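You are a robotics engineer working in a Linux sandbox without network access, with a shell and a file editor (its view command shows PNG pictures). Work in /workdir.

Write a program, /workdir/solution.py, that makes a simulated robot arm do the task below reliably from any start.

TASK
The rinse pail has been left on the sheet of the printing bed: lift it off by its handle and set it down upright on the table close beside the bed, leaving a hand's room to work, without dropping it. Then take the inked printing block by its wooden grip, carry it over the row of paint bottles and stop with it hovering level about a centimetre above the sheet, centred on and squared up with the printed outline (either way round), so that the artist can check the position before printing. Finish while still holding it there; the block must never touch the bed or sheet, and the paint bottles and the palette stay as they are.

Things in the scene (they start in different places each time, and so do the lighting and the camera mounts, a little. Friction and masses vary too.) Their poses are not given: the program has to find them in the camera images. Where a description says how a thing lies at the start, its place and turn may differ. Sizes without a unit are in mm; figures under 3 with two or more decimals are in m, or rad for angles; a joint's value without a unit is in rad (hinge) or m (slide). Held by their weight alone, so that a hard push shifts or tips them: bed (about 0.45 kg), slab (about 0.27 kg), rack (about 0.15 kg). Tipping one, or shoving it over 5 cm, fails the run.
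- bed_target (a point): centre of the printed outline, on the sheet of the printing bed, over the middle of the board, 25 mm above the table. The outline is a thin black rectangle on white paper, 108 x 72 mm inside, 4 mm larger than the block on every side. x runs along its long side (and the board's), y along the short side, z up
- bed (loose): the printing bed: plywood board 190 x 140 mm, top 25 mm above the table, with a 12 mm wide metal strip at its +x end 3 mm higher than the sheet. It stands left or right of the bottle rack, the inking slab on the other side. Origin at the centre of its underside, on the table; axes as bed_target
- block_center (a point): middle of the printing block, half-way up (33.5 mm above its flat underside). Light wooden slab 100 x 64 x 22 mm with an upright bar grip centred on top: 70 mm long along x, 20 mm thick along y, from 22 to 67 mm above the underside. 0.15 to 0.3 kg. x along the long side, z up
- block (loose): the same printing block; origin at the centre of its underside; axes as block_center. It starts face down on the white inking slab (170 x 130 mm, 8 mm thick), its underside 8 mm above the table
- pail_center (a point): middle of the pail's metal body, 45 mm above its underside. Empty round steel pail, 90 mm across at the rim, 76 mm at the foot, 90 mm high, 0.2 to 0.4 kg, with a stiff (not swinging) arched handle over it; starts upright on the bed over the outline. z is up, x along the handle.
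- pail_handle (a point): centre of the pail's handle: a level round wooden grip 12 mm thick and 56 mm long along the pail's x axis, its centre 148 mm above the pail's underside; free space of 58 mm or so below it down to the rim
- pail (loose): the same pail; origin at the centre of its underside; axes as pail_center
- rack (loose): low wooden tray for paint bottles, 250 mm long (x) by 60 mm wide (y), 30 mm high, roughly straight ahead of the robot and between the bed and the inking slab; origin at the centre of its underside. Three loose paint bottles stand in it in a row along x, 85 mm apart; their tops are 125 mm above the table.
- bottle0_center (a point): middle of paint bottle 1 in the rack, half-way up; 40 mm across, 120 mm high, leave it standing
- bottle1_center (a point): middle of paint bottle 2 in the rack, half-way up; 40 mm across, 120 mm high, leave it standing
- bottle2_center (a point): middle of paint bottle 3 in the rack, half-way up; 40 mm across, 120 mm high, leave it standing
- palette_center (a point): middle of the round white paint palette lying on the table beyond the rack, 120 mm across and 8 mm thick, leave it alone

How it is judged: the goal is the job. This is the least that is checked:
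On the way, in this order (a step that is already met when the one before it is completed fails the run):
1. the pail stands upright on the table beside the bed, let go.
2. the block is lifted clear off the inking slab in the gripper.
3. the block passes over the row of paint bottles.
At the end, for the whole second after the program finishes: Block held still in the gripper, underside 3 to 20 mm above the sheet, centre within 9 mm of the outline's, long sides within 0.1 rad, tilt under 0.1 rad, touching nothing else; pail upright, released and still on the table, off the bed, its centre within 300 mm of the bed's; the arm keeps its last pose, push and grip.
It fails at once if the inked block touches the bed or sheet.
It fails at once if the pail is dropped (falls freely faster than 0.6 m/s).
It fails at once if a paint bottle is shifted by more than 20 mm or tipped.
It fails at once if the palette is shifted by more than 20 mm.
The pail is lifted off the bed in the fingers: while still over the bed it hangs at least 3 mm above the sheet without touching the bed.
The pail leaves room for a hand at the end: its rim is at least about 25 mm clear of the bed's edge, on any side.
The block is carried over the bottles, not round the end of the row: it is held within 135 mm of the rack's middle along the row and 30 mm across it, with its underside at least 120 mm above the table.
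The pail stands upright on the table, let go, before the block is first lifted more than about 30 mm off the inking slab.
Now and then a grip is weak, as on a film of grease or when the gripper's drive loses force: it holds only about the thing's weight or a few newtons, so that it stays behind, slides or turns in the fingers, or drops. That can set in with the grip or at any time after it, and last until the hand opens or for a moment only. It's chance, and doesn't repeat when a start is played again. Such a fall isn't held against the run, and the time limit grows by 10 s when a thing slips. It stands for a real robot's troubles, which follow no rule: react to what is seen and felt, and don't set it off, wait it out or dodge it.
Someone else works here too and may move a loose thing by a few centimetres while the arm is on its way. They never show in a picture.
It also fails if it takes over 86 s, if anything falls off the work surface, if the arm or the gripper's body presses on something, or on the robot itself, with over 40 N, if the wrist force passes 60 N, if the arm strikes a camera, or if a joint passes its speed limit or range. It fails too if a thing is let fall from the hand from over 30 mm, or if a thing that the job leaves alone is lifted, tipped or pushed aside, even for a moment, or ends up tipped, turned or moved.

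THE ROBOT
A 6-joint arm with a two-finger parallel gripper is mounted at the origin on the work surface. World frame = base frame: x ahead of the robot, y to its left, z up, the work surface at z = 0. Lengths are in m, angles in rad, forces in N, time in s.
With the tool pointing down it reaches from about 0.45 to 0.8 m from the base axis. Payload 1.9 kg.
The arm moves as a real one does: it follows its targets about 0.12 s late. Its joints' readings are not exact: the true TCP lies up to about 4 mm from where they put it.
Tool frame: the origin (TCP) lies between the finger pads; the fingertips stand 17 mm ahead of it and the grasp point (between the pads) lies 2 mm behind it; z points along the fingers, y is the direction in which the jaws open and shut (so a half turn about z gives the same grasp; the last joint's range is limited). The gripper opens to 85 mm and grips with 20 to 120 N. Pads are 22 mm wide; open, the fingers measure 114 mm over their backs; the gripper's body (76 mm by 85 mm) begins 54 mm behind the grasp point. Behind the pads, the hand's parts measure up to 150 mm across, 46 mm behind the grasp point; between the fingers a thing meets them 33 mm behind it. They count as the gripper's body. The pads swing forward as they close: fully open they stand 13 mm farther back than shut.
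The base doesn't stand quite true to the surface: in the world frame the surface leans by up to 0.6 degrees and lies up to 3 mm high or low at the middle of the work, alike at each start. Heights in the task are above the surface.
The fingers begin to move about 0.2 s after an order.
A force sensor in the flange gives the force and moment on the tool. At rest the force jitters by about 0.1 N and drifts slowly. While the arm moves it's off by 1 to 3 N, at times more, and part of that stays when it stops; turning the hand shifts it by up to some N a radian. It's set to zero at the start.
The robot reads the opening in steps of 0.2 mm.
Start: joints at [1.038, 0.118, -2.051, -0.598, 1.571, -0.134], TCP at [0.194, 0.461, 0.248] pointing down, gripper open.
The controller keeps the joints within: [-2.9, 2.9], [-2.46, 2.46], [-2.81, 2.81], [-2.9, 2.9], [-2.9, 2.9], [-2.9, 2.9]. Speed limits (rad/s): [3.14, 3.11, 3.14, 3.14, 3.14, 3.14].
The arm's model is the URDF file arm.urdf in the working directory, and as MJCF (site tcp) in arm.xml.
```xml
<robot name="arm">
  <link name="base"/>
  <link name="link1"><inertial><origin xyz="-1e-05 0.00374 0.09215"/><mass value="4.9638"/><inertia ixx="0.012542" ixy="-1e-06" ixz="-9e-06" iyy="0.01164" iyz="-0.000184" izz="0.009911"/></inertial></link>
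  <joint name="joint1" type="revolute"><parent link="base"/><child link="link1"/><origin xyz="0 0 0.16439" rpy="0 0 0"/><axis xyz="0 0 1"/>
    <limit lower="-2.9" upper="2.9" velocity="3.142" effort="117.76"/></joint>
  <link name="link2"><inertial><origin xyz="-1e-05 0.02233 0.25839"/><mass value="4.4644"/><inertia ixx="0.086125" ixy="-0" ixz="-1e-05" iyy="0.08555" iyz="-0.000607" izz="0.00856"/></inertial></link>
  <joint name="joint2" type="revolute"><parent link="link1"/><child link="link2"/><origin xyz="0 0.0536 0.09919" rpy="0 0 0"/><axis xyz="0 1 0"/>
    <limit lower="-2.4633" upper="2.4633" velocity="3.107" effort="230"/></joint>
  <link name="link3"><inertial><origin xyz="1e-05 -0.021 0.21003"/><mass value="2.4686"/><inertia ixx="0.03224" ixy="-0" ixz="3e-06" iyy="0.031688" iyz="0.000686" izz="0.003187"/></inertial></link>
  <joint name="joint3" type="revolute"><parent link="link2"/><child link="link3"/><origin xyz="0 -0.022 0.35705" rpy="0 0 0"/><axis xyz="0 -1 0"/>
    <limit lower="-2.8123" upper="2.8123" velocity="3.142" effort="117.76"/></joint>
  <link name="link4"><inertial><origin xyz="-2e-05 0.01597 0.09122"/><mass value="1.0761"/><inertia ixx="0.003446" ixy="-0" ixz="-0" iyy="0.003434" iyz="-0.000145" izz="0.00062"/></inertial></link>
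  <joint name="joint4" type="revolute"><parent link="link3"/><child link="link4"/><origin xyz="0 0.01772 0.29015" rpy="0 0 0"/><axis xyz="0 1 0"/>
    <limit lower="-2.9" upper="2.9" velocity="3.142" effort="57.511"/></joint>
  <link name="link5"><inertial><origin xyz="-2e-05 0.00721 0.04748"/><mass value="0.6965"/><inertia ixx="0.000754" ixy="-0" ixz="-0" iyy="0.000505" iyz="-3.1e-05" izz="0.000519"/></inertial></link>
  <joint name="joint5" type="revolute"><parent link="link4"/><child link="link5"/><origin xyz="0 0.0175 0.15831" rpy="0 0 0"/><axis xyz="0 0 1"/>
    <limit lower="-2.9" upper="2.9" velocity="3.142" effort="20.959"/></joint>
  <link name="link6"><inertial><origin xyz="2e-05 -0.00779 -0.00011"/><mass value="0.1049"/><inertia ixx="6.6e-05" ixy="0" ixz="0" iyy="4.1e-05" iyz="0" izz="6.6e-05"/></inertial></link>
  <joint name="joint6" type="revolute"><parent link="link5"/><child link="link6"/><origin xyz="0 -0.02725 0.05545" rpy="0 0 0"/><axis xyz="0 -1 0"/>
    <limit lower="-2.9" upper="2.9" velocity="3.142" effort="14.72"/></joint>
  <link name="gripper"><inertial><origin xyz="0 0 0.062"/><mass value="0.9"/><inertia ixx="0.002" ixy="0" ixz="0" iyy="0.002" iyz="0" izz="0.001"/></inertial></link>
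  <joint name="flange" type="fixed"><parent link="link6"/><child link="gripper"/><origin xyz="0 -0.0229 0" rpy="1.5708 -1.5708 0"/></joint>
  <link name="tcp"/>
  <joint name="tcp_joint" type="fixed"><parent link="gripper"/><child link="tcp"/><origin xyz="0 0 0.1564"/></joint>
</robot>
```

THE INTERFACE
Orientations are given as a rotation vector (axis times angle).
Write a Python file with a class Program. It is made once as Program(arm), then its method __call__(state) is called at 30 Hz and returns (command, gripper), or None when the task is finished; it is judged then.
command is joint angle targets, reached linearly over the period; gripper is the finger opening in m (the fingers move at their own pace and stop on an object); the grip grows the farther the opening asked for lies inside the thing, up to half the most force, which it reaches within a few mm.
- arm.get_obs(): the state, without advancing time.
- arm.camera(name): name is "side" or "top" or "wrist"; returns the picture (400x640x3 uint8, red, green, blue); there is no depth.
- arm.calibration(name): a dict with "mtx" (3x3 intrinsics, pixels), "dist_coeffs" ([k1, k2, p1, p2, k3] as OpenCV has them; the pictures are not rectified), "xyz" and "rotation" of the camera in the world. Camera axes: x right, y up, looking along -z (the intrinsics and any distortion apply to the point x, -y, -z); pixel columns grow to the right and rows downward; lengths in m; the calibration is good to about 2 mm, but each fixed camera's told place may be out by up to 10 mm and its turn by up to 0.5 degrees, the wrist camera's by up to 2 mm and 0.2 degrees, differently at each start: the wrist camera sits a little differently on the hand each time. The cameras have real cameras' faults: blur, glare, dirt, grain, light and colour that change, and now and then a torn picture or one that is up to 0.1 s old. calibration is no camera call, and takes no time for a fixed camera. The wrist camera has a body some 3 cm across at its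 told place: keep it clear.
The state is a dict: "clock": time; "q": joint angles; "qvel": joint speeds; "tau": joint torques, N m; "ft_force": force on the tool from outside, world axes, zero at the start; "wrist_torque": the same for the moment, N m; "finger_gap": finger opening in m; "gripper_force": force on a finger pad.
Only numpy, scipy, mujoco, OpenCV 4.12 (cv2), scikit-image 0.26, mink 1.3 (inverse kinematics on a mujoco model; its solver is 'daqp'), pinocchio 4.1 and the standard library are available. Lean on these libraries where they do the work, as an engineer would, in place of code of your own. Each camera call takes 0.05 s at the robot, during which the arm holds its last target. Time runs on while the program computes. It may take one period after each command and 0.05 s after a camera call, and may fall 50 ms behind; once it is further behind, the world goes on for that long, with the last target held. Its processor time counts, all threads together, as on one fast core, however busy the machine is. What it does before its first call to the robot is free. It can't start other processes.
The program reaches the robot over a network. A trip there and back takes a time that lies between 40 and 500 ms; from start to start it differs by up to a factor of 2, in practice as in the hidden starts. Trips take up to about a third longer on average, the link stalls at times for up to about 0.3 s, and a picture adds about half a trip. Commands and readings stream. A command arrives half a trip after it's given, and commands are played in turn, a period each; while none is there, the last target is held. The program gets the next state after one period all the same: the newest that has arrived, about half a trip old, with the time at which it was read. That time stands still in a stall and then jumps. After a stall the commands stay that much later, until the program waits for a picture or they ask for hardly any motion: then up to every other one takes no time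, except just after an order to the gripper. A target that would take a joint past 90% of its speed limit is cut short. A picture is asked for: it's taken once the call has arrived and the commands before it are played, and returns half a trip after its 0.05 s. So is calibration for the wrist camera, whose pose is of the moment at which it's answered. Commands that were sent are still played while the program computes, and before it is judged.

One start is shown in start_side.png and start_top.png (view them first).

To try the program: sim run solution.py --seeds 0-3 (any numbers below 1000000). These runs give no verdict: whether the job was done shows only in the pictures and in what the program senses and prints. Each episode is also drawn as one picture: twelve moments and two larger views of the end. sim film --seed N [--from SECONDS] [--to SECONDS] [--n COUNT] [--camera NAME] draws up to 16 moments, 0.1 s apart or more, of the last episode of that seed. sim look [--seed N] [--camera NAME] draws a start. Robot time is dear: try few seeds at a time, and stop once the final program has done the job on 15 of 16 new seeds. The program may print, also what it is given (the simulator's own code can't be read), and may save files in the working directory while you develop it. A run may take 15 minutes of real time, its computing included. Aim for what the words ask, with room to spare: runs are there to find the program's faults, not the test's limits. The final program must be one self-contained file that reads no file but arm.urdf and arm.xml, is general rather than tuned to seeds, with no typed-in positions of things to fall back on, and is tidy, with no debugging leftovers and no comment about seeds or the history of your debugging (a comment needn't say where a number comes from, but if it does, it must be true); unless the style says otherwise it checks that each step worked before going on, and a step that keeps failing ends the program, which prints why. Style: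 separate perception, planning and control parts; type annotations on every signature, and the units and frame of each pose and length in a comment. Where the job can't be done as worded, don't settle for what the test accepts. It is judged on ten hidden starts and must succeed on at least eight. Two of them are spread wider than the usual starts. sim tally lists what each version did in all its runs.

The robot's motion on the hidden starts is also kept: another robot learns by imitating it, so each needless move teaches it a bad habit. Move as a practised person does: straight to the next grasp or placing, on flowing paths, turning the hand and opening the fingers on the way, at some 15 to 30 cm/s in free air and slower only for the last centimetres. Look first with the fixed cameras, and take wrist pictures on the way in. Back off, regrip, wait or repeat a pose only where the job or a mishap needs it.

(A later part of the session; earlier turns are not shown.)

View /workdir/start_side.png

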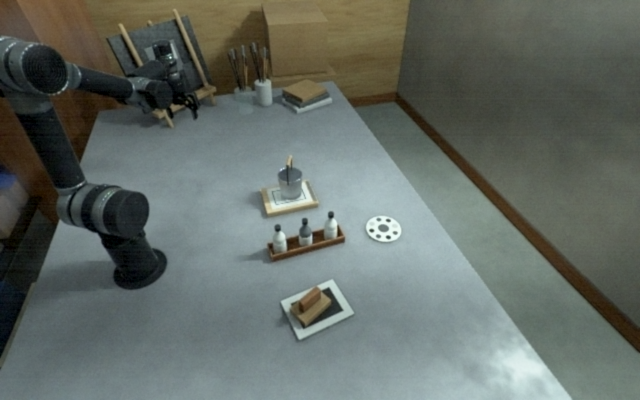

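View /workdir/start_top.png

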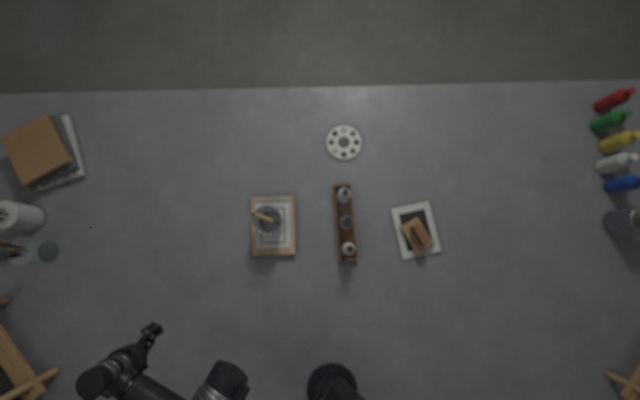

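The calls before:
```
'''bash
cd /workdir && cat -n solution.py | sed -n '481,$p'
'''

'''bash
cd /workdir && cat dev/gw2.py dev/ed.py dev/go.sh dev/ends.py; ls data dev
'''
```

```text
   481	            return np.stack(np.meshgrid(x, y, z), -1).reshape(-1, 3)
   482	
   483	        end, half = GRIP_SIZE[0] / 2, BLOCK_SIZE[1] / 2 - 0.002
   484	        across = np.linspace(-0.008, 0.008, 10)
   485	        self.points = np.vstack([  # m, block frame: the faces that the wrist camera sees
   486	            patch(np.linspace(end + 0.002, BLOCK_SIZE[0] / 2, 12), np.linspace(-half, half, 45), BLOCK_HEIGHT),
   487	            patch(end, across, np.linspace(BLOCK_HEIGHT - 0.004, GRIP_TOP - GRIP_ROUNDING, 30)),
   488	            patch(np.linspace(end - 0.014, end, 24), across, GRIP_TOP)])
   489	        self.in_camera = view.world_to_camera @ block  # the block as remembered, camera frame
   490	        self.grain = self.read(view, self.detail(view), np.zeros((1, 3)))[0]
   491	
   492	    @staticmethod
   493	    def detail(view: View) -> Array:
   494	        """The picture's fine texture, without its shading."""
   495	        shade = cv2.log(view.colour[..., 1].copy())
   496	        return np.tanh((shade - cv2.GaussianBlur(shade, (0, 0), 3.0)) / 0.05)
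   497	
   498	    @staticmethod
   499	    def displacement(slip: Array) -> Array:
   500	        """Pose in the remembered block's frame after a slip: along x (m), down (m), about the pads (rad)."""
   501	        pads = (BLOCK_HEIGHT + GRIP_TOP) / 2
   502	        return rigid((0, slip[2], 0), (slip[0], 0, pads - slip[1])) @ level(z=-pads)
   503	
   504	    def read(self, view: View, detail: Array, slips: Array) -> Array:
   505	        """The normalised grain that the picture shows, one row for each supposed slip."""
   506	        points = np.array([apply(view.pose @ self.in_camera @ self.displacement(slip), self.points)
   507	                           for slip in slips])
   508	        grain = sample(detail, view.project(points))
   509	        return unit(grain - grain.mean(1, keepdims=True))
   510	
   511	    def slip(self, view: View) -> Array | None:
   512	        """The block's pose in its frame as remembered, or None if no slip explains the picture."""
   513	        detail = self.detail(view)
   514	        # Slips are as displacement() takes them: a coarse grid first, then nudges about the best.
   515	        slips = np.array(list(product([0.0], np.arange(0, 0.028, 0.001), np.linspace(-0.15, 0.15, 11))))
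   516	        nudges = np.array(list(product((0, -1, 1), repeat=3))) * [0.0004, 0.0005, 0.008]
   517	        for _ in range(4):
   518	            scores = self.read(view, detail, slips) @ self.grain
   519	            best = slips[scores.argmax()]
   520	            slips = best + nudges
   521	        if scores.max() < FAIR_GRAIN:
   522	            return None
   523	        unmoved = self.read(view, detail, np.zeros((1, 3)))[0] @ self.grain
   524	        return self.displacement(best) if scores.max() > unmoved + 0.1 else np.eye(4)
   525	
   526	
   527	@dataclass
   528	class Scene:
   529	    """World poses of the things, as last seen."""
   530	    rack: Array
   531	    bed: Array
   532	    pail: Array
   533	    block: Array
   534	
   535	
   536	def survey(top: View, side: View) -> Scene | None:
   537	    """Find everything in the fixed cameras' pictures, to a centimetre or two."""
   538	    ahead = level(x=0.6)  # middle of the arm's working range; the search ranges below are in m
   539	    rack = next(search([top], RACK, ahead, (0.25, 0.25), np.pi / 2))
   540	    flanks = [rack.pose @ level(y=y) for y in (-0.27, 0.27)]
   541	    beds = [next(search([top], BED, flank, (0.2, 0.13), np.pi)) for flank in flanks]
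   542	    blocks = [next(search([top], BLOCK, raised(flank, SLAB_HEIGHT), (0.2, 0.15), np.pi / 2)) for flank in flanks]
   543	    bed, block = max(zip(beds, blocks[::-1]), key=lambda pair: pair[0].score + pair[1].score)
   544	    pail = next(search([top, side], PAIL, raised(bed.pose, BED_HEIGHT), (0.06, 0.045), np.pi / 2))
   545	    if min(rack.score, bed.score, block.score, pail.score) < FAIR_MATCH:
   546	        return None
   547	    return Scene(rack.pose, bed.pose, pail.pose, block.pose)
   548	
   549	
   550	# ---------------------------------------------------------------------------- planning
   551	
   552	PERIOD = 1 / 30         # s
   553	CRUISE = 0.28           # m/s
   554	ACCELERATION = 0.8      # m/s^2
   555	TURN_RATE = 1.5         # rad/s
   556	REACH = (0.46, 0.76)    # m from the base axis
   557	HAND_ROOM = 0.070       # m between the pail's rim and the bed
   558	HOVER = 0.011           # m between the block and the sheet
   559	CARRY_HEIGHT = BOTTLE_TOP + 0.040   # m, the block's underside over the table
   560	PAIL_LIFT = 0.025       # m, the pail's underside over the sheet
   561	TRAVEL_HEIGHT = 0.215   # m, the empty tool over the table: clear of the bottles and the pail
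   562	LOOK_RISE = 0.070       # m above a grasp or the hover, from where the wrist camera looks
   563	
   564	# Tool poses in the frames of the things that they hold.
   565	PAIL_GRASP = level(z=HANDLE_HEIGHT - 0.006) @ FLIP
   566	BLOCK_GRASP = level(z=0.047) @ FLIP
   567	
   568	
   569	def facing(pose: Array, heading: float) -> Array:
   570	    """The pose made level and, if need be, given a half turn to point nearer to heading (rad)."""
   571	    return level(*pose[:3, 3], heading + wrap(yaw_of(pose) - heading, np.pi))
   572	
   573	
   574	def facing_out(pose: Array) -> Array:
   575	    """As facing, pointing away from the base; that keeps the last joint near mid-range."""
   576	    return facing(pose, azimuth_of(pose))
   577	
   578	
   579	def room_beside(bed: Array, position: Array) -> float:
   580	    """Distance (m) from the bed's edge to the rim of a pail at a world position (m)."""
   581	    local = apply(np.linalg.inv(bed), position)[:2]
   582	    return float(np.linalg.norm(np.maximum(abs(local) - np.divide(BED_SIZE, 2), 0))) - RIM_RADIUS
   583	
   584	
   585	def well_placed(bed: Array, pail: Array) -> bool:
   586	    """Whether the pail's rim is 0.04 m clear of the bed and its centre within 0.27 m of the bed's."""
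   587	    return room_beside(bed, pail[:3, 3]) > 0.04 and apart(pail, bed) < 0.27
   588	
   589	
   590	def pail_spot(scene: Scene) -> Array:
   591	    """World position (m) for the pail: the nearest within reach on the bed's side away from the rack."""
   592	    sides = rectangle_edges(BED_SIZE, (0, 0, 0), 1, ANY)
   593	    outward = circle(1.0, 0.0, 72)
   594	    corners = np.sign(outward) * [*BED_SIZE, 0] / 2
   595	    distance = RIM_RADIUS + HAND_ROOM
   596	    spots = apply(scene.bed, np.r_[sides[:, :3] + distance * sides[:, 6:9], corners + distance * outward])
   597	    away = scene.rack[:3, 1] * np.sign(scene.rack[:3, 1] @ (scene.bed - scene.rack)[:3, 3])
   598	    spots = spots[(spots - scene.bed[:3, 3]) @ away > 0.1]  # m
   599	    radius = np.linalg.norm(spots[:, :2], axis=1)
   600	    strain = abs(radius - np.clip(radius, *REACH))
   601	    way = sum(np.linalg.norm(spots - pose[:3, 3], axis=1) for pose in (scene.pail, scene.bed))
   602	    return spots[np.argmin(way + 5 * strain)]
   603	
   604	
   605	def way_across(start: Array, goal: Array) -> list[Array]:
   606	    """World via points (m) between two poses of the empty tool: over the things and round the base."""
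   607	    a, b = start[:3, 3], goal[:3, 3]
   608	    height = max(TRAVEL_HEIGHT if apart(start, goal) > 0.05 else 0.0, b[2])
   609	    vias = []
   610	    if a[2] < height - 0.01:
   611	        vias.append(np.r_[a[:2], height])
   612	    middle = (a + b)[:2] / 2
   613	    if apart(start, goal) > 0.3 and np.linalg.norm(middle) < REACH[0] - 0.03:
   614	        vias.append(np.r_[unit(middle) * REACH[0], height])
   615	    if b[2] < height - 0.01:
   616	        vias.append(np.r_[b[:2], height])
   617	    return vias
   618	
   619	
   620	def over_the_rack(start: Array, goal: Array, rack: Array) -> list[Array]:
   621	    """World via points (m) between two tool poses with the block: an arch across the middle of the row."""
   622	    a, b = apply(np.linalg.inv(rack), np.array([start[:3, 3], goal[:3, 3]]))
   623	    if apart(start, goal) < 0.06:  # m: as good as there
   624	        return [np.r_[goal[:2, 3], start[2, 3]]]
   625	    places = [start[:2, 3], goal[:2, 3]]
   626	    if a[1] * b[1] < 0:
   627	        along = np.clip(a[0] + (b[0] - a[0]) * a[1] / (a[1] - b[1]), -0.07, 0.07)  # m, rack frame
   628	        places.insert(1, (rack @ level(x=along))[:2, 3])
   629	    return [np.r_[place, CARRY_HEIGHT + BLOCK_GRASP[2, 3]] for place in places]
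   630	
   631	
   632	def rounded_path(corners: Sequence[Array], count: int) -> tuple[Array, float]:
   633	    """Evenly spaced points (m) along a polyline with its corners rounded, and their spacing (m)."""
   634	    t = np.linspace(0, 1, 80)[:, None]
   635	    points = [corners[0]]
   636	    for i in range(1, len(corners) - 1):
   637	        corner = corners[i]
   638	        enter = corner + (corners[i - 1] - corner) * (0.7 if i == 1 else 0.5)
   639	        leave = corner + (corners[i + 1] - corner) * (0.7 if i == len(corners) - 2 else 0.5)
   640	        points.extend((1 - t) ** 2 * enter + 2 * t * (1 - t) * corner + t ** 2 * leave)
   641	    points = np.array([*points, corners[-1]])
   642	    arc = np.r_[0, np.cumsum(np.linalg.norm(np.diff(points, axis=0), axis=1) + 1e-9)]
   643	    even = np.linspace(0, arc[-1], count)
   644	    return np.column_stack([np.interp(even, arc, axis) for axis in points.T]), even[1]
   645	
   646	
   647	def attitude(tool: Array) -> Array:
   648	    """A tool pose's lean (world rotation vector) and yaw, rad; the yaw is unwrapped as joint 6 is."""
   649	    yaw = azimuth_of(tool) + wrap(yaw_of(tool) - azimuth_of(tool))
   650	    lean = (tool @ FLIP @ level(yaw=-yaw))[:3, :3]
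   651	    return np.r_[Rotation.from_matrix(lean).as_rotvec(), yaw]
   652	
   653	
   654	def trajectory(start: Array, vias: Sequence[Array], goal: Array, turning: tuple[float, float],
   655	               landing: float) -> Iterator[Array]:
   656	    """Tool poses, one per period, from rest to rest past the world via points (m).
   657	
   658	    The hand turns between the two shares of the way in turning; the last centimetre is covered
   659	    at the landing speed (m/s).
   660	    """
   661	    count = 160
   662	    points, spacing = rounded_path([start[:3, 3], *vias, goal[:3, 3]], count)
   663	    share = np.clip((np.linspace(0, 1, count) - turning[0]) / (turning[1] - turning[0]), 0, 1)
   664	    first, last = attitude(start), attitude(goal)
   665	    attitudes = first + (share ** 2 * (3 - 2 * share))[:, None] * (last - first)
   666	
   667	    def rate(values: Array) -> Array:
   668	        return np.gradient(values, spacing, axis=0)
   669	
   670	    to_go = spacing * np.arange(count)[::-1]
   671	    speed = np.minimum.reduce([
   672	        np.minimum(CRUISE, landing + 4.0 * np.maximum(to_go - 0.01, 0)),
   673	        TURN_RATE / (np.linalg.norm(rate(attitudes), axis=1) + 1e-9),
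   674	        np.sqrt(1.5 * ACCELERATION / (np.linalg.norm(rate(rate(points)), axis=1) + 1e-9))])
   675	    speed[[0, -1]] = 0.0
   676	    for order in (speed, speed[::-1]):
   677	        for i in range(1, count):
   678	            order[i] = min(order[i], np.sqrt(order[i - 1] ** 2 + 2 * ACCELERATION * spacing))
   679	    times = np.r_[0, np.cumsum(2 * spacing / (speed[1:] + speed[:-1]))]
   680	    ticks = np.arange(-PERIOD, times[-1] + 3 * PERIOD, PERIOD)
   681	    states = np.column_stack([np.interp(ticks, times, axis) for axis in np.c_[points, attitudes].T])
   682	    for state in gaussian_filter1d(states, 1.2, axis=0, mode="nearest", radius=2):
   683	        yield rigid(state[3:6], state[:3]) @ level(yaw=state[6]) @ FLIP
   684	
   685	
   686	# ---------------------------------------------------------------------------- control
   687	
   688	OPEN = 0.085        # m
   689	FIRM_GRIP = 25.0    # N on a pad
   690	
   691	
   692	def never() -> bool:
   693	    return False
   694	
   695	
   696	class Robot:
   697	    """Moves the arm and fingers, and takes pictures."""
   698	
   699	    def __init__(self, arm: Any) -> None:
   700	        model = mujoco.MjModel.from_xml_path("arm.xml")
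   701	        self.kinematics = mink.Configuration(model)
   702	        self.ik_task = mink.FrameTask("tcp", "site", 1.0, 0.5, lm_damping=1e-3)
   703	        self.ik_limits = [mink.ConfigurationLimit(model)]
   704	        self.arm = arm
   705	        self.calibrations = {name: arm.calibration(name) for name in ("top", "side", "wrist")}
   706	        self.state = arm.get_obs()
   707	        self.joints = self.state["q"]   # joint targets, rad
   708	        self.target = self.tool()       # commanded tool pose
   709	        self.advance = np.zeros(3)      # the target's last step, m per period
   710	        self.opening = OPEN             # commanded finger opening, m
   711	        self.mount = np.linalg.inv(self.target) @ camera_pose(self.calibrations["wrist"])  # tool frame
   712	
   713	    def tool(self) -> Array:
   714	        """The measured tool pose."""
   715	        self.kinematics.update(self.state["q"])
   716	        return self.kinematics.get_transform_frame_to_world("tcp", "site").as_matrix()
   717	
   718	    def holds(self, width: float) -> bool:
   719	        """Whether the fingers rest on something within 0.005 m of this width (m)."""
   720	        return abs(self.state["finger_gap"] - width) < 0.005
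   721	
   722	    def holds_firmly(self, width: float) -> bool:
   723	        return self.holds(width) and self.state["gripper_force"] > FIRM_GRIP
   724	
   725	    def fixed_view(self, name: str) -> View:
   726	        return View(self.arm.camera(name), self.calibrations[name], camera_pose(self.calibrations[name]))
   727	
   728	    def wrist_view(self) -> View:
   729	        """A wrist picture with the hand masked out; the arm must be at rest."""
   730	        image = self.arm.camera("wrist")
   731	        self.state = self.arm.get_obs()
   732	        view = View(image, self.calibrations["wrist"], self.tool() @ self.mount)
   733	        view.hide(self.tool(), hand_hulls(self.state["finger_gap"]))
   734	        return view
   735	
   736	    def aim(self, pose: Array) -> Command:
   737	        """The command that takes the tool to a nearby pose."""
   738	        self.kinematics.update(self.joints)
   739	        self.ik_task.set_target(mink.SE3.from_matrix(pose))
   740	        for _ in range(2):
   741	            step = mink.solve_ik(self.kinematics, [self.ik_task], 1.0, "daqp", 1e-6, limits=self.ik_limits)
   742	            self.kinematics.integrate_inplace(step, 1.0)
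   743	        self.advance = pose[:3, 3] - self.target[:3, 3]
   744	        self.joints, self.target = self.kinematics.q.copy(), pose
   745	        return self.joints, self.opening
   746	
   747	    def move(self, goal: Array, vias: Sequence[Array] = (), turning: tuple[float, float] = (0.0, 1.0),
< truncated lines 268-332 >
...  812	        pushed = min(self.history[-2:]) - np.median(self.history) > self.force
   813	        return bool(pushed and self.robot.target[2, 3] < self.below)
   814	
   815	
   816	# ---------------------------------------------------------------------------- the task
   817	
   818	ATTEMPTS = 4
   819	PLACE_TOLERANCE = 0.003  # m, of the hovering block along each axis
   820	TURN_TOLERANCE = 0.035   # rad
   821	MOST_SLIDE = 0.016       # m that the block may slip in the fingers without a new grip
   822	MOST_TIP = 0.12          # rad, likewise
   823	
   824	
   825	class Program:
   826	    """Runs the job, one command per call."""
   827	
   828	    def __init__(self, arm: Any) -> None:
   829	        self.robot = Robot(arm)
   830	        self.routine = self.run()
   831	        self.scene: Scene
   832	
   833	    def __call__(self, state: dict[str, Any]) -> Command | None:
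   834	        self.robot.state = state
   835	        try:
   836	            return next(self.routine, None)
   837	        except TaskFailed as failure:
   838	            self.report(f"giving up: {failure}")
   839	            return None
   840	
   841	    def report(self, message: str) -> None:
   842	        print(f"{self.robot.state['clock']:5.1f} s  {message}")
   843	
   844	    def run(self) -> Steps:
   845	        robot = self.robot
   846	        self.scene = yield from self.look(
   847	            lambda: survey(robot.fixed_view("top"), robot.fixed_view("side")), "the things on the table")
   848	        for _ in range(ATTEMPTS):
   849	            seen_standing = yield from self.clear_bed()
   850	            self.scene.block[2, 3] = self.scene.bed[2, 3] + SLAB_HEIGHT  # the table's height is now known
   851	            yield from self.approach(facing_out(self.scene.block) @ BLOCK_GRASP)
   852	            if seen_standing or self.pail_is_clear():
   853	                break
   854	        else:
   855	            raise TaskFailed("the pail does not end up standing beside the bed")
   856	        yield from self.present_block()
   857	
   858	    # -- steps shared by the pail and the block
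   859	
   860	    def look(self, find: Callable[[], Any], what: str) -> Steps:
   861	        """Return the result of find() with the arm at rest, trying fresh pictures if it is None."""
   862	        yield from self.robot.settle()
   863	        for _ in range(ATTEMPTS):
   864	            result = find()
   865	            if result is not None:
   866	                return result
   867	        raise TaskFailed(f"cannot find {what}")
   868	
   869	    def approach(self, grasp: Array) -> Steps:
   870	        """Bring the open hand to the viewpoint above a grasp (a tool pose)."""
   871	        goal = raised(grasp, LOOK_RISE)
   872	        yield from self.robot.move(goal, way_across(self.robot.target, goal), turning=(0.08, 0.95))
   873	
   874	    def grasp(self, grasp: Array, width: float) -> Steps:
   875	        """From the viewpoint, go down to a grasp (a tool pose) on something of a width (m) and close.
   876	
   877	        Returns whether it is held; if not, the hand is open again.
   878	        """
   879	        robot = self.robot
   880	        robot.opening = width + 0.040  # m
   881	        above = raised(grasp, 0.045 if apart(robot.target, grasp) < 0.025 else LOOK_RISE)  # m
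   882	        if (yield from robot.move(grasp, [above[:3, 3]], (0.0, 0.6), 0.05, Touch(robot, 8.0))):
   883	            if (yield from robot.close(width)):
   884	                return True
   885	        else:
   886	            yield from robot.ease_off()
   887	        yield from robot.release(width)
   888	        return False
   889	
   890	    def set_down(self, goal: Array, vias: Sequence[Array], width: float,
   891	                 turn_back: Callable[[], bool] = never) -> Steps:
   892	        """Carry what is held (width, m) to the tool pose at which it should stand, and let go on contact.
   893	
   894	        If turn_back() says so on the way, it is put back where it was. Returns the tool pose at which
   895	        it left the fingers, and whether it got to the goal.
   896	        """
   897	        robot, origin = self.robot, self.robot.target
   898	        touch = Touch(robot, 4.5, below=goal[2, 3] + 0.025)
   899	        beyond = raised(goal, -0.007)  # m: the surface may lie a little lower than it was seen
   900	        yield from robot.move(beyond, vias, (0.15, 0.7), 0.015,
   901	                              stop=lambda: touch() or turn_back() or not robot.holds(width))
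   902	        where, held = robot.tool(), robot.holds(width)
   903	        if held and turn_back():
   904	            yield from robot.brake()
   905	            where, _ = yield from self.set_down(origin, [np.r_[origin[:2, 3], robot.target[2, 3]]], width)
   906	            return where, False
   907	        yield from (robot.ease_off() if held else robot.brake())
   908	        yield from robot.release(width)
   909	        return where, held
   910	
   911	    # -- the pail
   912	
   913	    def clear_bed(self) -> Steps:
   914	        """Move the pail to the table beside the bed. Returns True if it was seen standing there already."""
   915	        robot, scene = self.robot, self.scene
   916	        for _ in range(ATTEMPTS):
   917	            yield from self.approach(facing_out(scene.pail) @ PAIL_GRASP)
   918	            scene.pail, scene.bed = yield from self.look(
   919	                lambda: locate_pail_and_bed(robot.wrist_view(), scene.pail, scene.bed), "the pail standing upright")
   920	            if well_placed(scene.bed, scene.pail):
   921	                return True
   922	            if not (yield from self.grasp(facing(scene.pail, yaw_of(robot.target)) @ PAIL_GRASP, HANDLE_SIZE[1])):
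   923	                self.report("no firm hold on the pail's handle")
   924	            elif (yield from self.carry_pail()):
   925	                return False
   926	            else:
   927	                self.report("the pail slipped in the fingers")
   928	        raise TaskFailed("cannot get the pail off the bed")
   929	
   930	    def carry_pail(self) -> Steps:
   931	        """Lift the pail and set it down beside the bed. Returns whether it got there in the fingers."""
   932	        robot, scene, width = self.robot, self.scene, HANDLE_SIZE[1]
   933	        start, table = robot.target, scene.bed[2, 3]
   934	        goal = level(*pail_spot(scene)[:2], table, yaw_of(start)) @ PAIL_GRASP
   935	        vias = [np.r_[end[:2, 3], goal[2, 3] + BED_HEIGHT + PAIL_LIFT] for end in (start, goal)]
   936	
   937	        def weak_from_the_start() -> bool:
   938	            return not robot.holds_firmly(width) and apart(robot.target, start) < 0.05  # m
   939	
   940	        where, placed = yield from self.set_down(goal, vias, width, weak_from_the_start)
   941	        scene.pail = level(*where[:2, 3], table if placed else scene.pail[2, 3], yaw_of(where))
   942	        return placed
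   943	
   944	    def pail_is_clear(self) -> bool:
   945	        """Check with the top camera that the pail stands well placed; note if the bed has moved."""
   946	        scene = self.scene
   947	        for _ in range(ATTEMPTS):
   948	            top = self.robot.fixed_view("top")
   949	            pail = next(search([top], PAIL, scene.pail, (0.06, 0.06), 0.3))
   950	            bed = next(search([top], BED, scene.bed, (0.06, 0.06), 0.3))
   951	            if min(pail.score, bed.score) > FAIR_MATCH and well_placed(bed.pose, pail.pose):
   952	                if apart(bed.pose, scene.bed) > 0.025:  # m: more than this camera's own error
   953	                    scene.bed = bed.pose
   954	                self.report(f"the pail stands {1e3 * room_beside(bed.pose, pail.pose[:3, 3]):.0f} mm from the bed")
   955	                return True
   956	        self.report("the pail is not seen standing beside the bed")
   957	        return False
   958	
   959	    # -- the block
   960	
   961	    def present_block(self) -> Steps:
   962	        """From the viewpoint above the block: take it, carry it over the bottles and hover."""
   963	        robot, scene, width = self.robot, self.scene, GRIP_SIZE[1]
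   964	        yield from self.find_block()
   965	        on_slab = scene.block
   966	        for _ in range(ATTEMPTS):
   967	            if (yield from self.grasp(facing(scene.block, yaw_of(robot.target)) @ BLOCK_GRASP, width)):
   968	                if (yield from self.deliver_block()):
   969	                    return
   970	                yield from self.recover_block(on_slab)
   971	            else:
   972	                self.report("no firm hold on the block's grip")
   973	            yield from self.approach(facing_out(scene.block) @ BLOCK_GRASP)
   974	            yield from self.find_block()
   975	        raise TaskFailed("cannot keep hold of the block")
   976	
   977	    def find_block(self) -> Steps:
   978	        """Update the pose of the block, on the slab, the table or the bed, from the wrist camera."""
   979	        scene = self.scene
   980	        heights = [scene.bed[2, 3] + SLAB_HEIGHT]
   981	        if apart(scene.block, scene.bed) < 0.25:  # m
   982	            heights.append(scene.bed[2, 3] + BED_HEIGHT)
   983	        scene.block = yield from self.look(
   984	            lambda: locate(self.robot.wrist_view(), BLOCK, scene.block, heights), "the block lying flat")
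   985	        if abs(beside_row(scene.rack, scene.block)) < 0.085:  # m that the hand needs
   986	            raise TaskFailed("the block lies too near the bottles to be grasped")
   987	
   988	    def deliver_block(self) -> Steps:
   989	        """Carry the grasped block over the bottles and hover. Returns False if the hold is not good."""
   990	        robot, scene = self.robot, self.scene
   991	        view = robot.wrist_view()
   992	        block = locate_grasped_block(view, robot.tool() @ np.linalg.inv(BLOCK_GRASP))
   993	        if block is None:
   994	            return False
   995	        grip, watch = np.linalg.inv(robot.tool()) @ block, GripWatch(view, block)
   996	        goal = raised(facing_out(scene.bed), BED_HEIGHT + HOVER + LOOK_RISE) @ BLOCK_GRASP
   997	        while not (yield from robot.move(goal, over_the_rack(robot.target, goal, scene.rack), (0.15, 0.85),
   998	                                         stop=self.block_is_loose)):
   999	            yield from robot.brake()
  1000	            if self.block_is_loose():
  1001	                return False
  1002	        return (yield from self.hover(grip, watch))
  1003	
  1004	    def block_is_loose(self) -> bool:
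  1005	        return not self.robot.holds_firmly(GRIP_SIZE[1])
  1006	
  1007	    def hover(self, grip: Array, watch: GripWatch) -> Steps:
  1008	        """Lower the block (at grip in the tool frame) to its place over the outline, and confirm it there.
  1009	
  1010	        A small slip that has stopped is made up for. Returns False if it slips far or goes on slipping.
  1011	        """
  1012	        robot, scene = self.robot, self.scene
  1013	        slips_seen = 0
  1014	        for _ in range(2 * ATTEMPTS):
  1015	            if self.block_is_loose():
  1016	                return False
  1017	            yield from robot.settle()
  1018	            view = robot.wrist_view()
  1019	            slip = watch.slip(view)
  1020	            if slip is None:  # rule out a spoilt picture
  1021	                view = robot.wrist_view()
  1022	                slip = watch.slip(view)
  1023	            if slip is None or self.block_is_loose():
  1024	                return False
  1025	            grip = grip @ slip
  1026	            moved = np.linalg.norm(slip[:3, 3]) > 0.0015  # m
  1027	            if moved:
  1028	                self.report(f"the block has slid {-1e3 * slip[2, 3]:.0f} mm in the fingers")
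  1029	                slips_seen += 1
  1030	                astray = BLOCK_GRASP @ grip  # the block in the frame in which it should have stayed
  1031	                if slips_seen > 2 or np.linalg.norm(astray[:3, 3]) > MOST_SLIDE or tilt_of(astray) > MOST_TIP:
  1032	                    return False
  1033	            block = robot.tool() @ grip
  1034	            watch = GripWatch(view, block)
  1035	            view.hide(block, BLOCK_HULLS)
  1036	            bed = locate(view, BED, scene.bed)
  1037	            if bed is None:
  1038	                continue
  1039	            scene.bed = bed
  1040	            wanted = raised(facing(bed, yaw_of(block)), BED_HEIGHT + HOVER)
  1041	            error = np.linalg.inv(wanted) @ block  # the block in the wanted pose's frame
  1042	            if moved and error[2, 3] > -PLACE_TOLERANCE:  # see that it has stopped before going lower
  1043	                yield from robot.wait(self.block_is_loose, 0.2)
  1044	            elif abs(error[:3, 3]).max() > PLACE_TOLERANCE or max(abs(yaw_of(error)), tilt_of(error)) > TURN_TOLERANCE:
  1045	                goal = wanted @ np.linalg.inv(grip)
  1046	                vias = [raised(goal, 0.035)[:3, 3]] if error[2, 3] > 0.045 else []  # m
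  1047	                if not (yield from robot.move(goal, vias, (0.0, 0.7), 0.04, self.block_is_loose)):
  1048	                    yield from robot.brake()
  1049	            else:
  1050	                self.report(f"the block hovers {1e3 * (HOVER + error[2, 3]):.1f} mm above the sheet, "
  1051	                            f"{1e3 * np.linalg.norm(error[:2, 3]):.1f} mm and {abs(yaw_of(error)):.3f} rad "
  1052	                            f"off the outline")
  1053	                return True
  1054	        raise TaskFailed("cannot confirm the block's place over the outline")
  1055	
  1056	    def recover_block(self, on_slab: Array) -> Steps:
  1057	        """Put a badly held block back (on_slab is its first pose), or find one that fell."""
  1058	        robot, scene, width = self.robot, self.scene, GRIP_SIZE[1]
  1059	        where = robot.tool()
  1060	        if robot.holds(width):
  1061	            self.report("the block is badly held: putting it back for a new grip")
  1062	            scene.block = level(*on_slab[:3, 3], yaw_of(robot.target))  # no need to turn it back
  1063	            goal = scene.block @ BLOCK_GRASP
  1064	            where, placed = yield from self.set_down(goal, over_the_rack(robot.target, goal, scene.rack), width)
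  1065	            if placed:
  1066	                return
  1067	        self.report("the block slipped from the fingers")
  1068	        yield from robot.release(width)
  1069	        scene.block = level(*where[:2, 3], SLAB_HEIGHT, yaw_of(where))
  1070	        if apart(where, on_slab) > 0.03:  # m: it may lie near the bottles, so look from above them first
  1071	            overview = level(*where[:2, 3], TRAVEL_HEIGHT, yaw_of(where)) @ FLIP
  1072	            yield from robot.move(overview, way_across(robot.target, overview))
  1073	            yield from self.find_block()
```

```text
import sys,pickle,glob; sys.path.insert(0,'.')
from solution import *
np.set_printoptions(precision=2,suppress=True,linewidth=220)
pairs=[]
for f in sorted(glob.glob('data/run_*.pkl')):
    pics=pickle.load(open(f,'rb'))[1]; ref=None
    if any(k in f for k in('run_5.','run_9.','run_11.')): continue
    for p in pics:
        tag,cam,im,cal,pose,st,tool=p[:7]
        if cam!='wrist': continue
        if not .016<st['finger_gap']<.024: ref=None; continue
        v=View(im,cal,pose); v.hide(tool,hand_hulls(st['finger_gap']))
        if ref is None: ref=(v,fit(v,BLOCK,tool@np.linalg.inv(BLOCK_GRASP),HELD_DOUBT).pose,tool); n=0
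        else:
            n+=1
            if n==1 or (n==2 and 'run_7' in f): pairs.append((f[9:-4],ref,v,tool))
L=np.linspace; G=lambda a,s: cv2.GaussianBlur(a,(0,0),s)
slips=np.array(list(product([0.],np.arange(0,.028,.001),L(-.15,.15,11))))
def sh(v): return cv2.log(v.colour[...,1].copy())
def signed(v): s=sh(v); return np.tanh((s-G(s,3))/.05)
def gy(v,t=.1): m=np.tanh(abs(cv2.Sobel(sh(v),-1,0,1))/t); return m-G(m,4)
def gx(v,t=.1): m=np.tanh(abs(cv2.Sobel(sh(v),-1,1,0))/t); return m-G(m,4)
def gm(v,t=.2): s=sh(v); m=np.tanh(np.hypot(cv2.Sobel(s,-1,1,0),cv2.Sobel(s,-1,0,1))/t); return m-G(m,4)
def hue(v): c=v.colour; h=cv2.log(c[...,0]/c[...,1]); return np.tanh((G(h,1)-G(h,5))/.03)
F=dict(signed=signed,gm=gm,gy=gy,gx=gx,hue=hue); SC={k:[] for k in F}
for name,(v0,b,t0),v,tool in pairs:
    w=GripWatch(v0,b)
    for k,fn in F.items(): SC[k].append(w.read(v,fn(v),slips)@w.read(v0,fn(v0),np.zeros((1,3)))[0])
names=[p[0] for p in pairs]; X=[i for i,n in enumerate(names) if n in('2009','3002','3008','3018','3034')]; print([names[i] for i in X])
for combo in (['signed'],['gm'],['gy'],['hue'],['signed','gm'],['signed','hue'],['signed','gm','hue'],['signed','gy','gx','hue']):
    S_=np.mean([SC[k] for k in combo],0); k=S_.argmax(1); A=S_.max(1)
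    M=np.array([a-s[(abs(slips[:,1]-slips[j,1])>.0035)|(abs(slips[:,2]-slips[j,2])>.05)].max() for a,s,j in zip(A,S_,k)])
    print(combo,'cross',A[X],'margin',M[X],'min margin all %.2f'%M.min(),[(n,round(slips[j,1]*1e3),round(float(slips[j,2]),2)) for n,j in zip(names,k) if slips[j,1]>.0015 or abs(slips[j,2])>.01])
s=open('solution.py').read()
def rep(a,b):
    global s
    assert s.count(a)==1,a
    s=s.replace(a,b)
def between(a,b,new):
    global s
    i=s.index(a); j=s.index(b,i); s=s[:i]+new+s[j:]
def save(): open('solution.py','w').write(s)
#!/bin/bash
# usage: go.sh seed...
cd /workdir
one(){ s=$1; cat solution.py dev/wrap.py $EXTRA > dev/w_$s.py; echo "_TAG='$s'" >> dev/w_$s.py; sim run dev/w_$s.py --seeds $s > data/out_$s.txt 2>&1; rm dev/w_$s.py; }
for s in "$@"; do one $s; grep -v -e drawn -e '^1 run' -e printed: data/out_$s.txt; python dev/sum.py $s; done
import sys,re,cv2,numpy as np
T=[]
for f in re.findall(r'/workdir/pics/film\S+png',open(sys.argv[1]).read()):
    im=cv2.imread(f)[675:]; im=cv2.resize(im,None,fx=.8,fy=.8,interpolation=cv2.INTER_AREA); cv2.putText(im,f[-8:-4],(10,40),0,.8,(0,0,255),2); T.append(im)
cv2.imwrite('pics/ends.png',np.vstack([np.hstack(T[i:i+2]) for i in range(0,len(T),2)]))
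data:
final_a.txt
final_b.txt
final_c.txt
looks.txt
out_10.txt
out_100.txt
out_101.txt
out_102.txt
out_103.txt
out_104.txt
out_105.txt
out_11.txt
out_12.txt
out_13.txt
out_14.txt
out_15.txt
out_16.txt
out_17.txt
out_18.txt
out_19.txt
out_2000.txt
out_2003.txt
out_2006.txt
out_2009.txt
out_3.txt
out_3002.txt
out_3008.txt
out_3018.txt
out_3034.txt
out_3045.txt
out_4.txt
out_5.txt
out_6.txt
out_7.txt
out_8.txt
out_9.txt
p0.pkl
p1.pkl
p2.pkl
run_10.pkl
run_100.pkl
run_101.pkl
run_102.pkl
run_103.pkl
run_104.pkl
run_105.pkl
run_11.pkl
run_12.pkl
run_13.pkl
run_14.pkl
run_15.pkl
run_16.pkl
run_17.pkl
run_18.pkl
run_19.pkl
run_2000.pkl
run_2003.pkl
run_2006.pkl
run_2009.pkl
run_3.pkl
run_3002.pkl
run_3008.pkl
run_3018.pkl
run_3034.pkl
run_3045.pkl
run_4.pkl
run_5.pkl
run_6.pkl
run_7.pkl
run_8.pkl
run_9.pkl
s0.pkl
s1.pkl
s10.pkl
s11.pkl
s12.pkl
s13.pkl
s14.pkl
s15.pkl
s2.pkl
s3.pkl
s3007.pkl
s4.pkl
s5.pkl
s6.pkl
s7.pkl
s8.pkl
s9.pkl

dev:
base.py
cal.py
ed.py
ends.py
ev.py
ev2.py
ev3.py
go.sh
gw.py
gw2.py
inj.py
m.py
m2.py
off.py
once.py
ov.py
p2.py
probe.py
show.py
sum.py
sv.py
t1.py
t2.py
touch.py
tr.py
wrap.py
z.py
```

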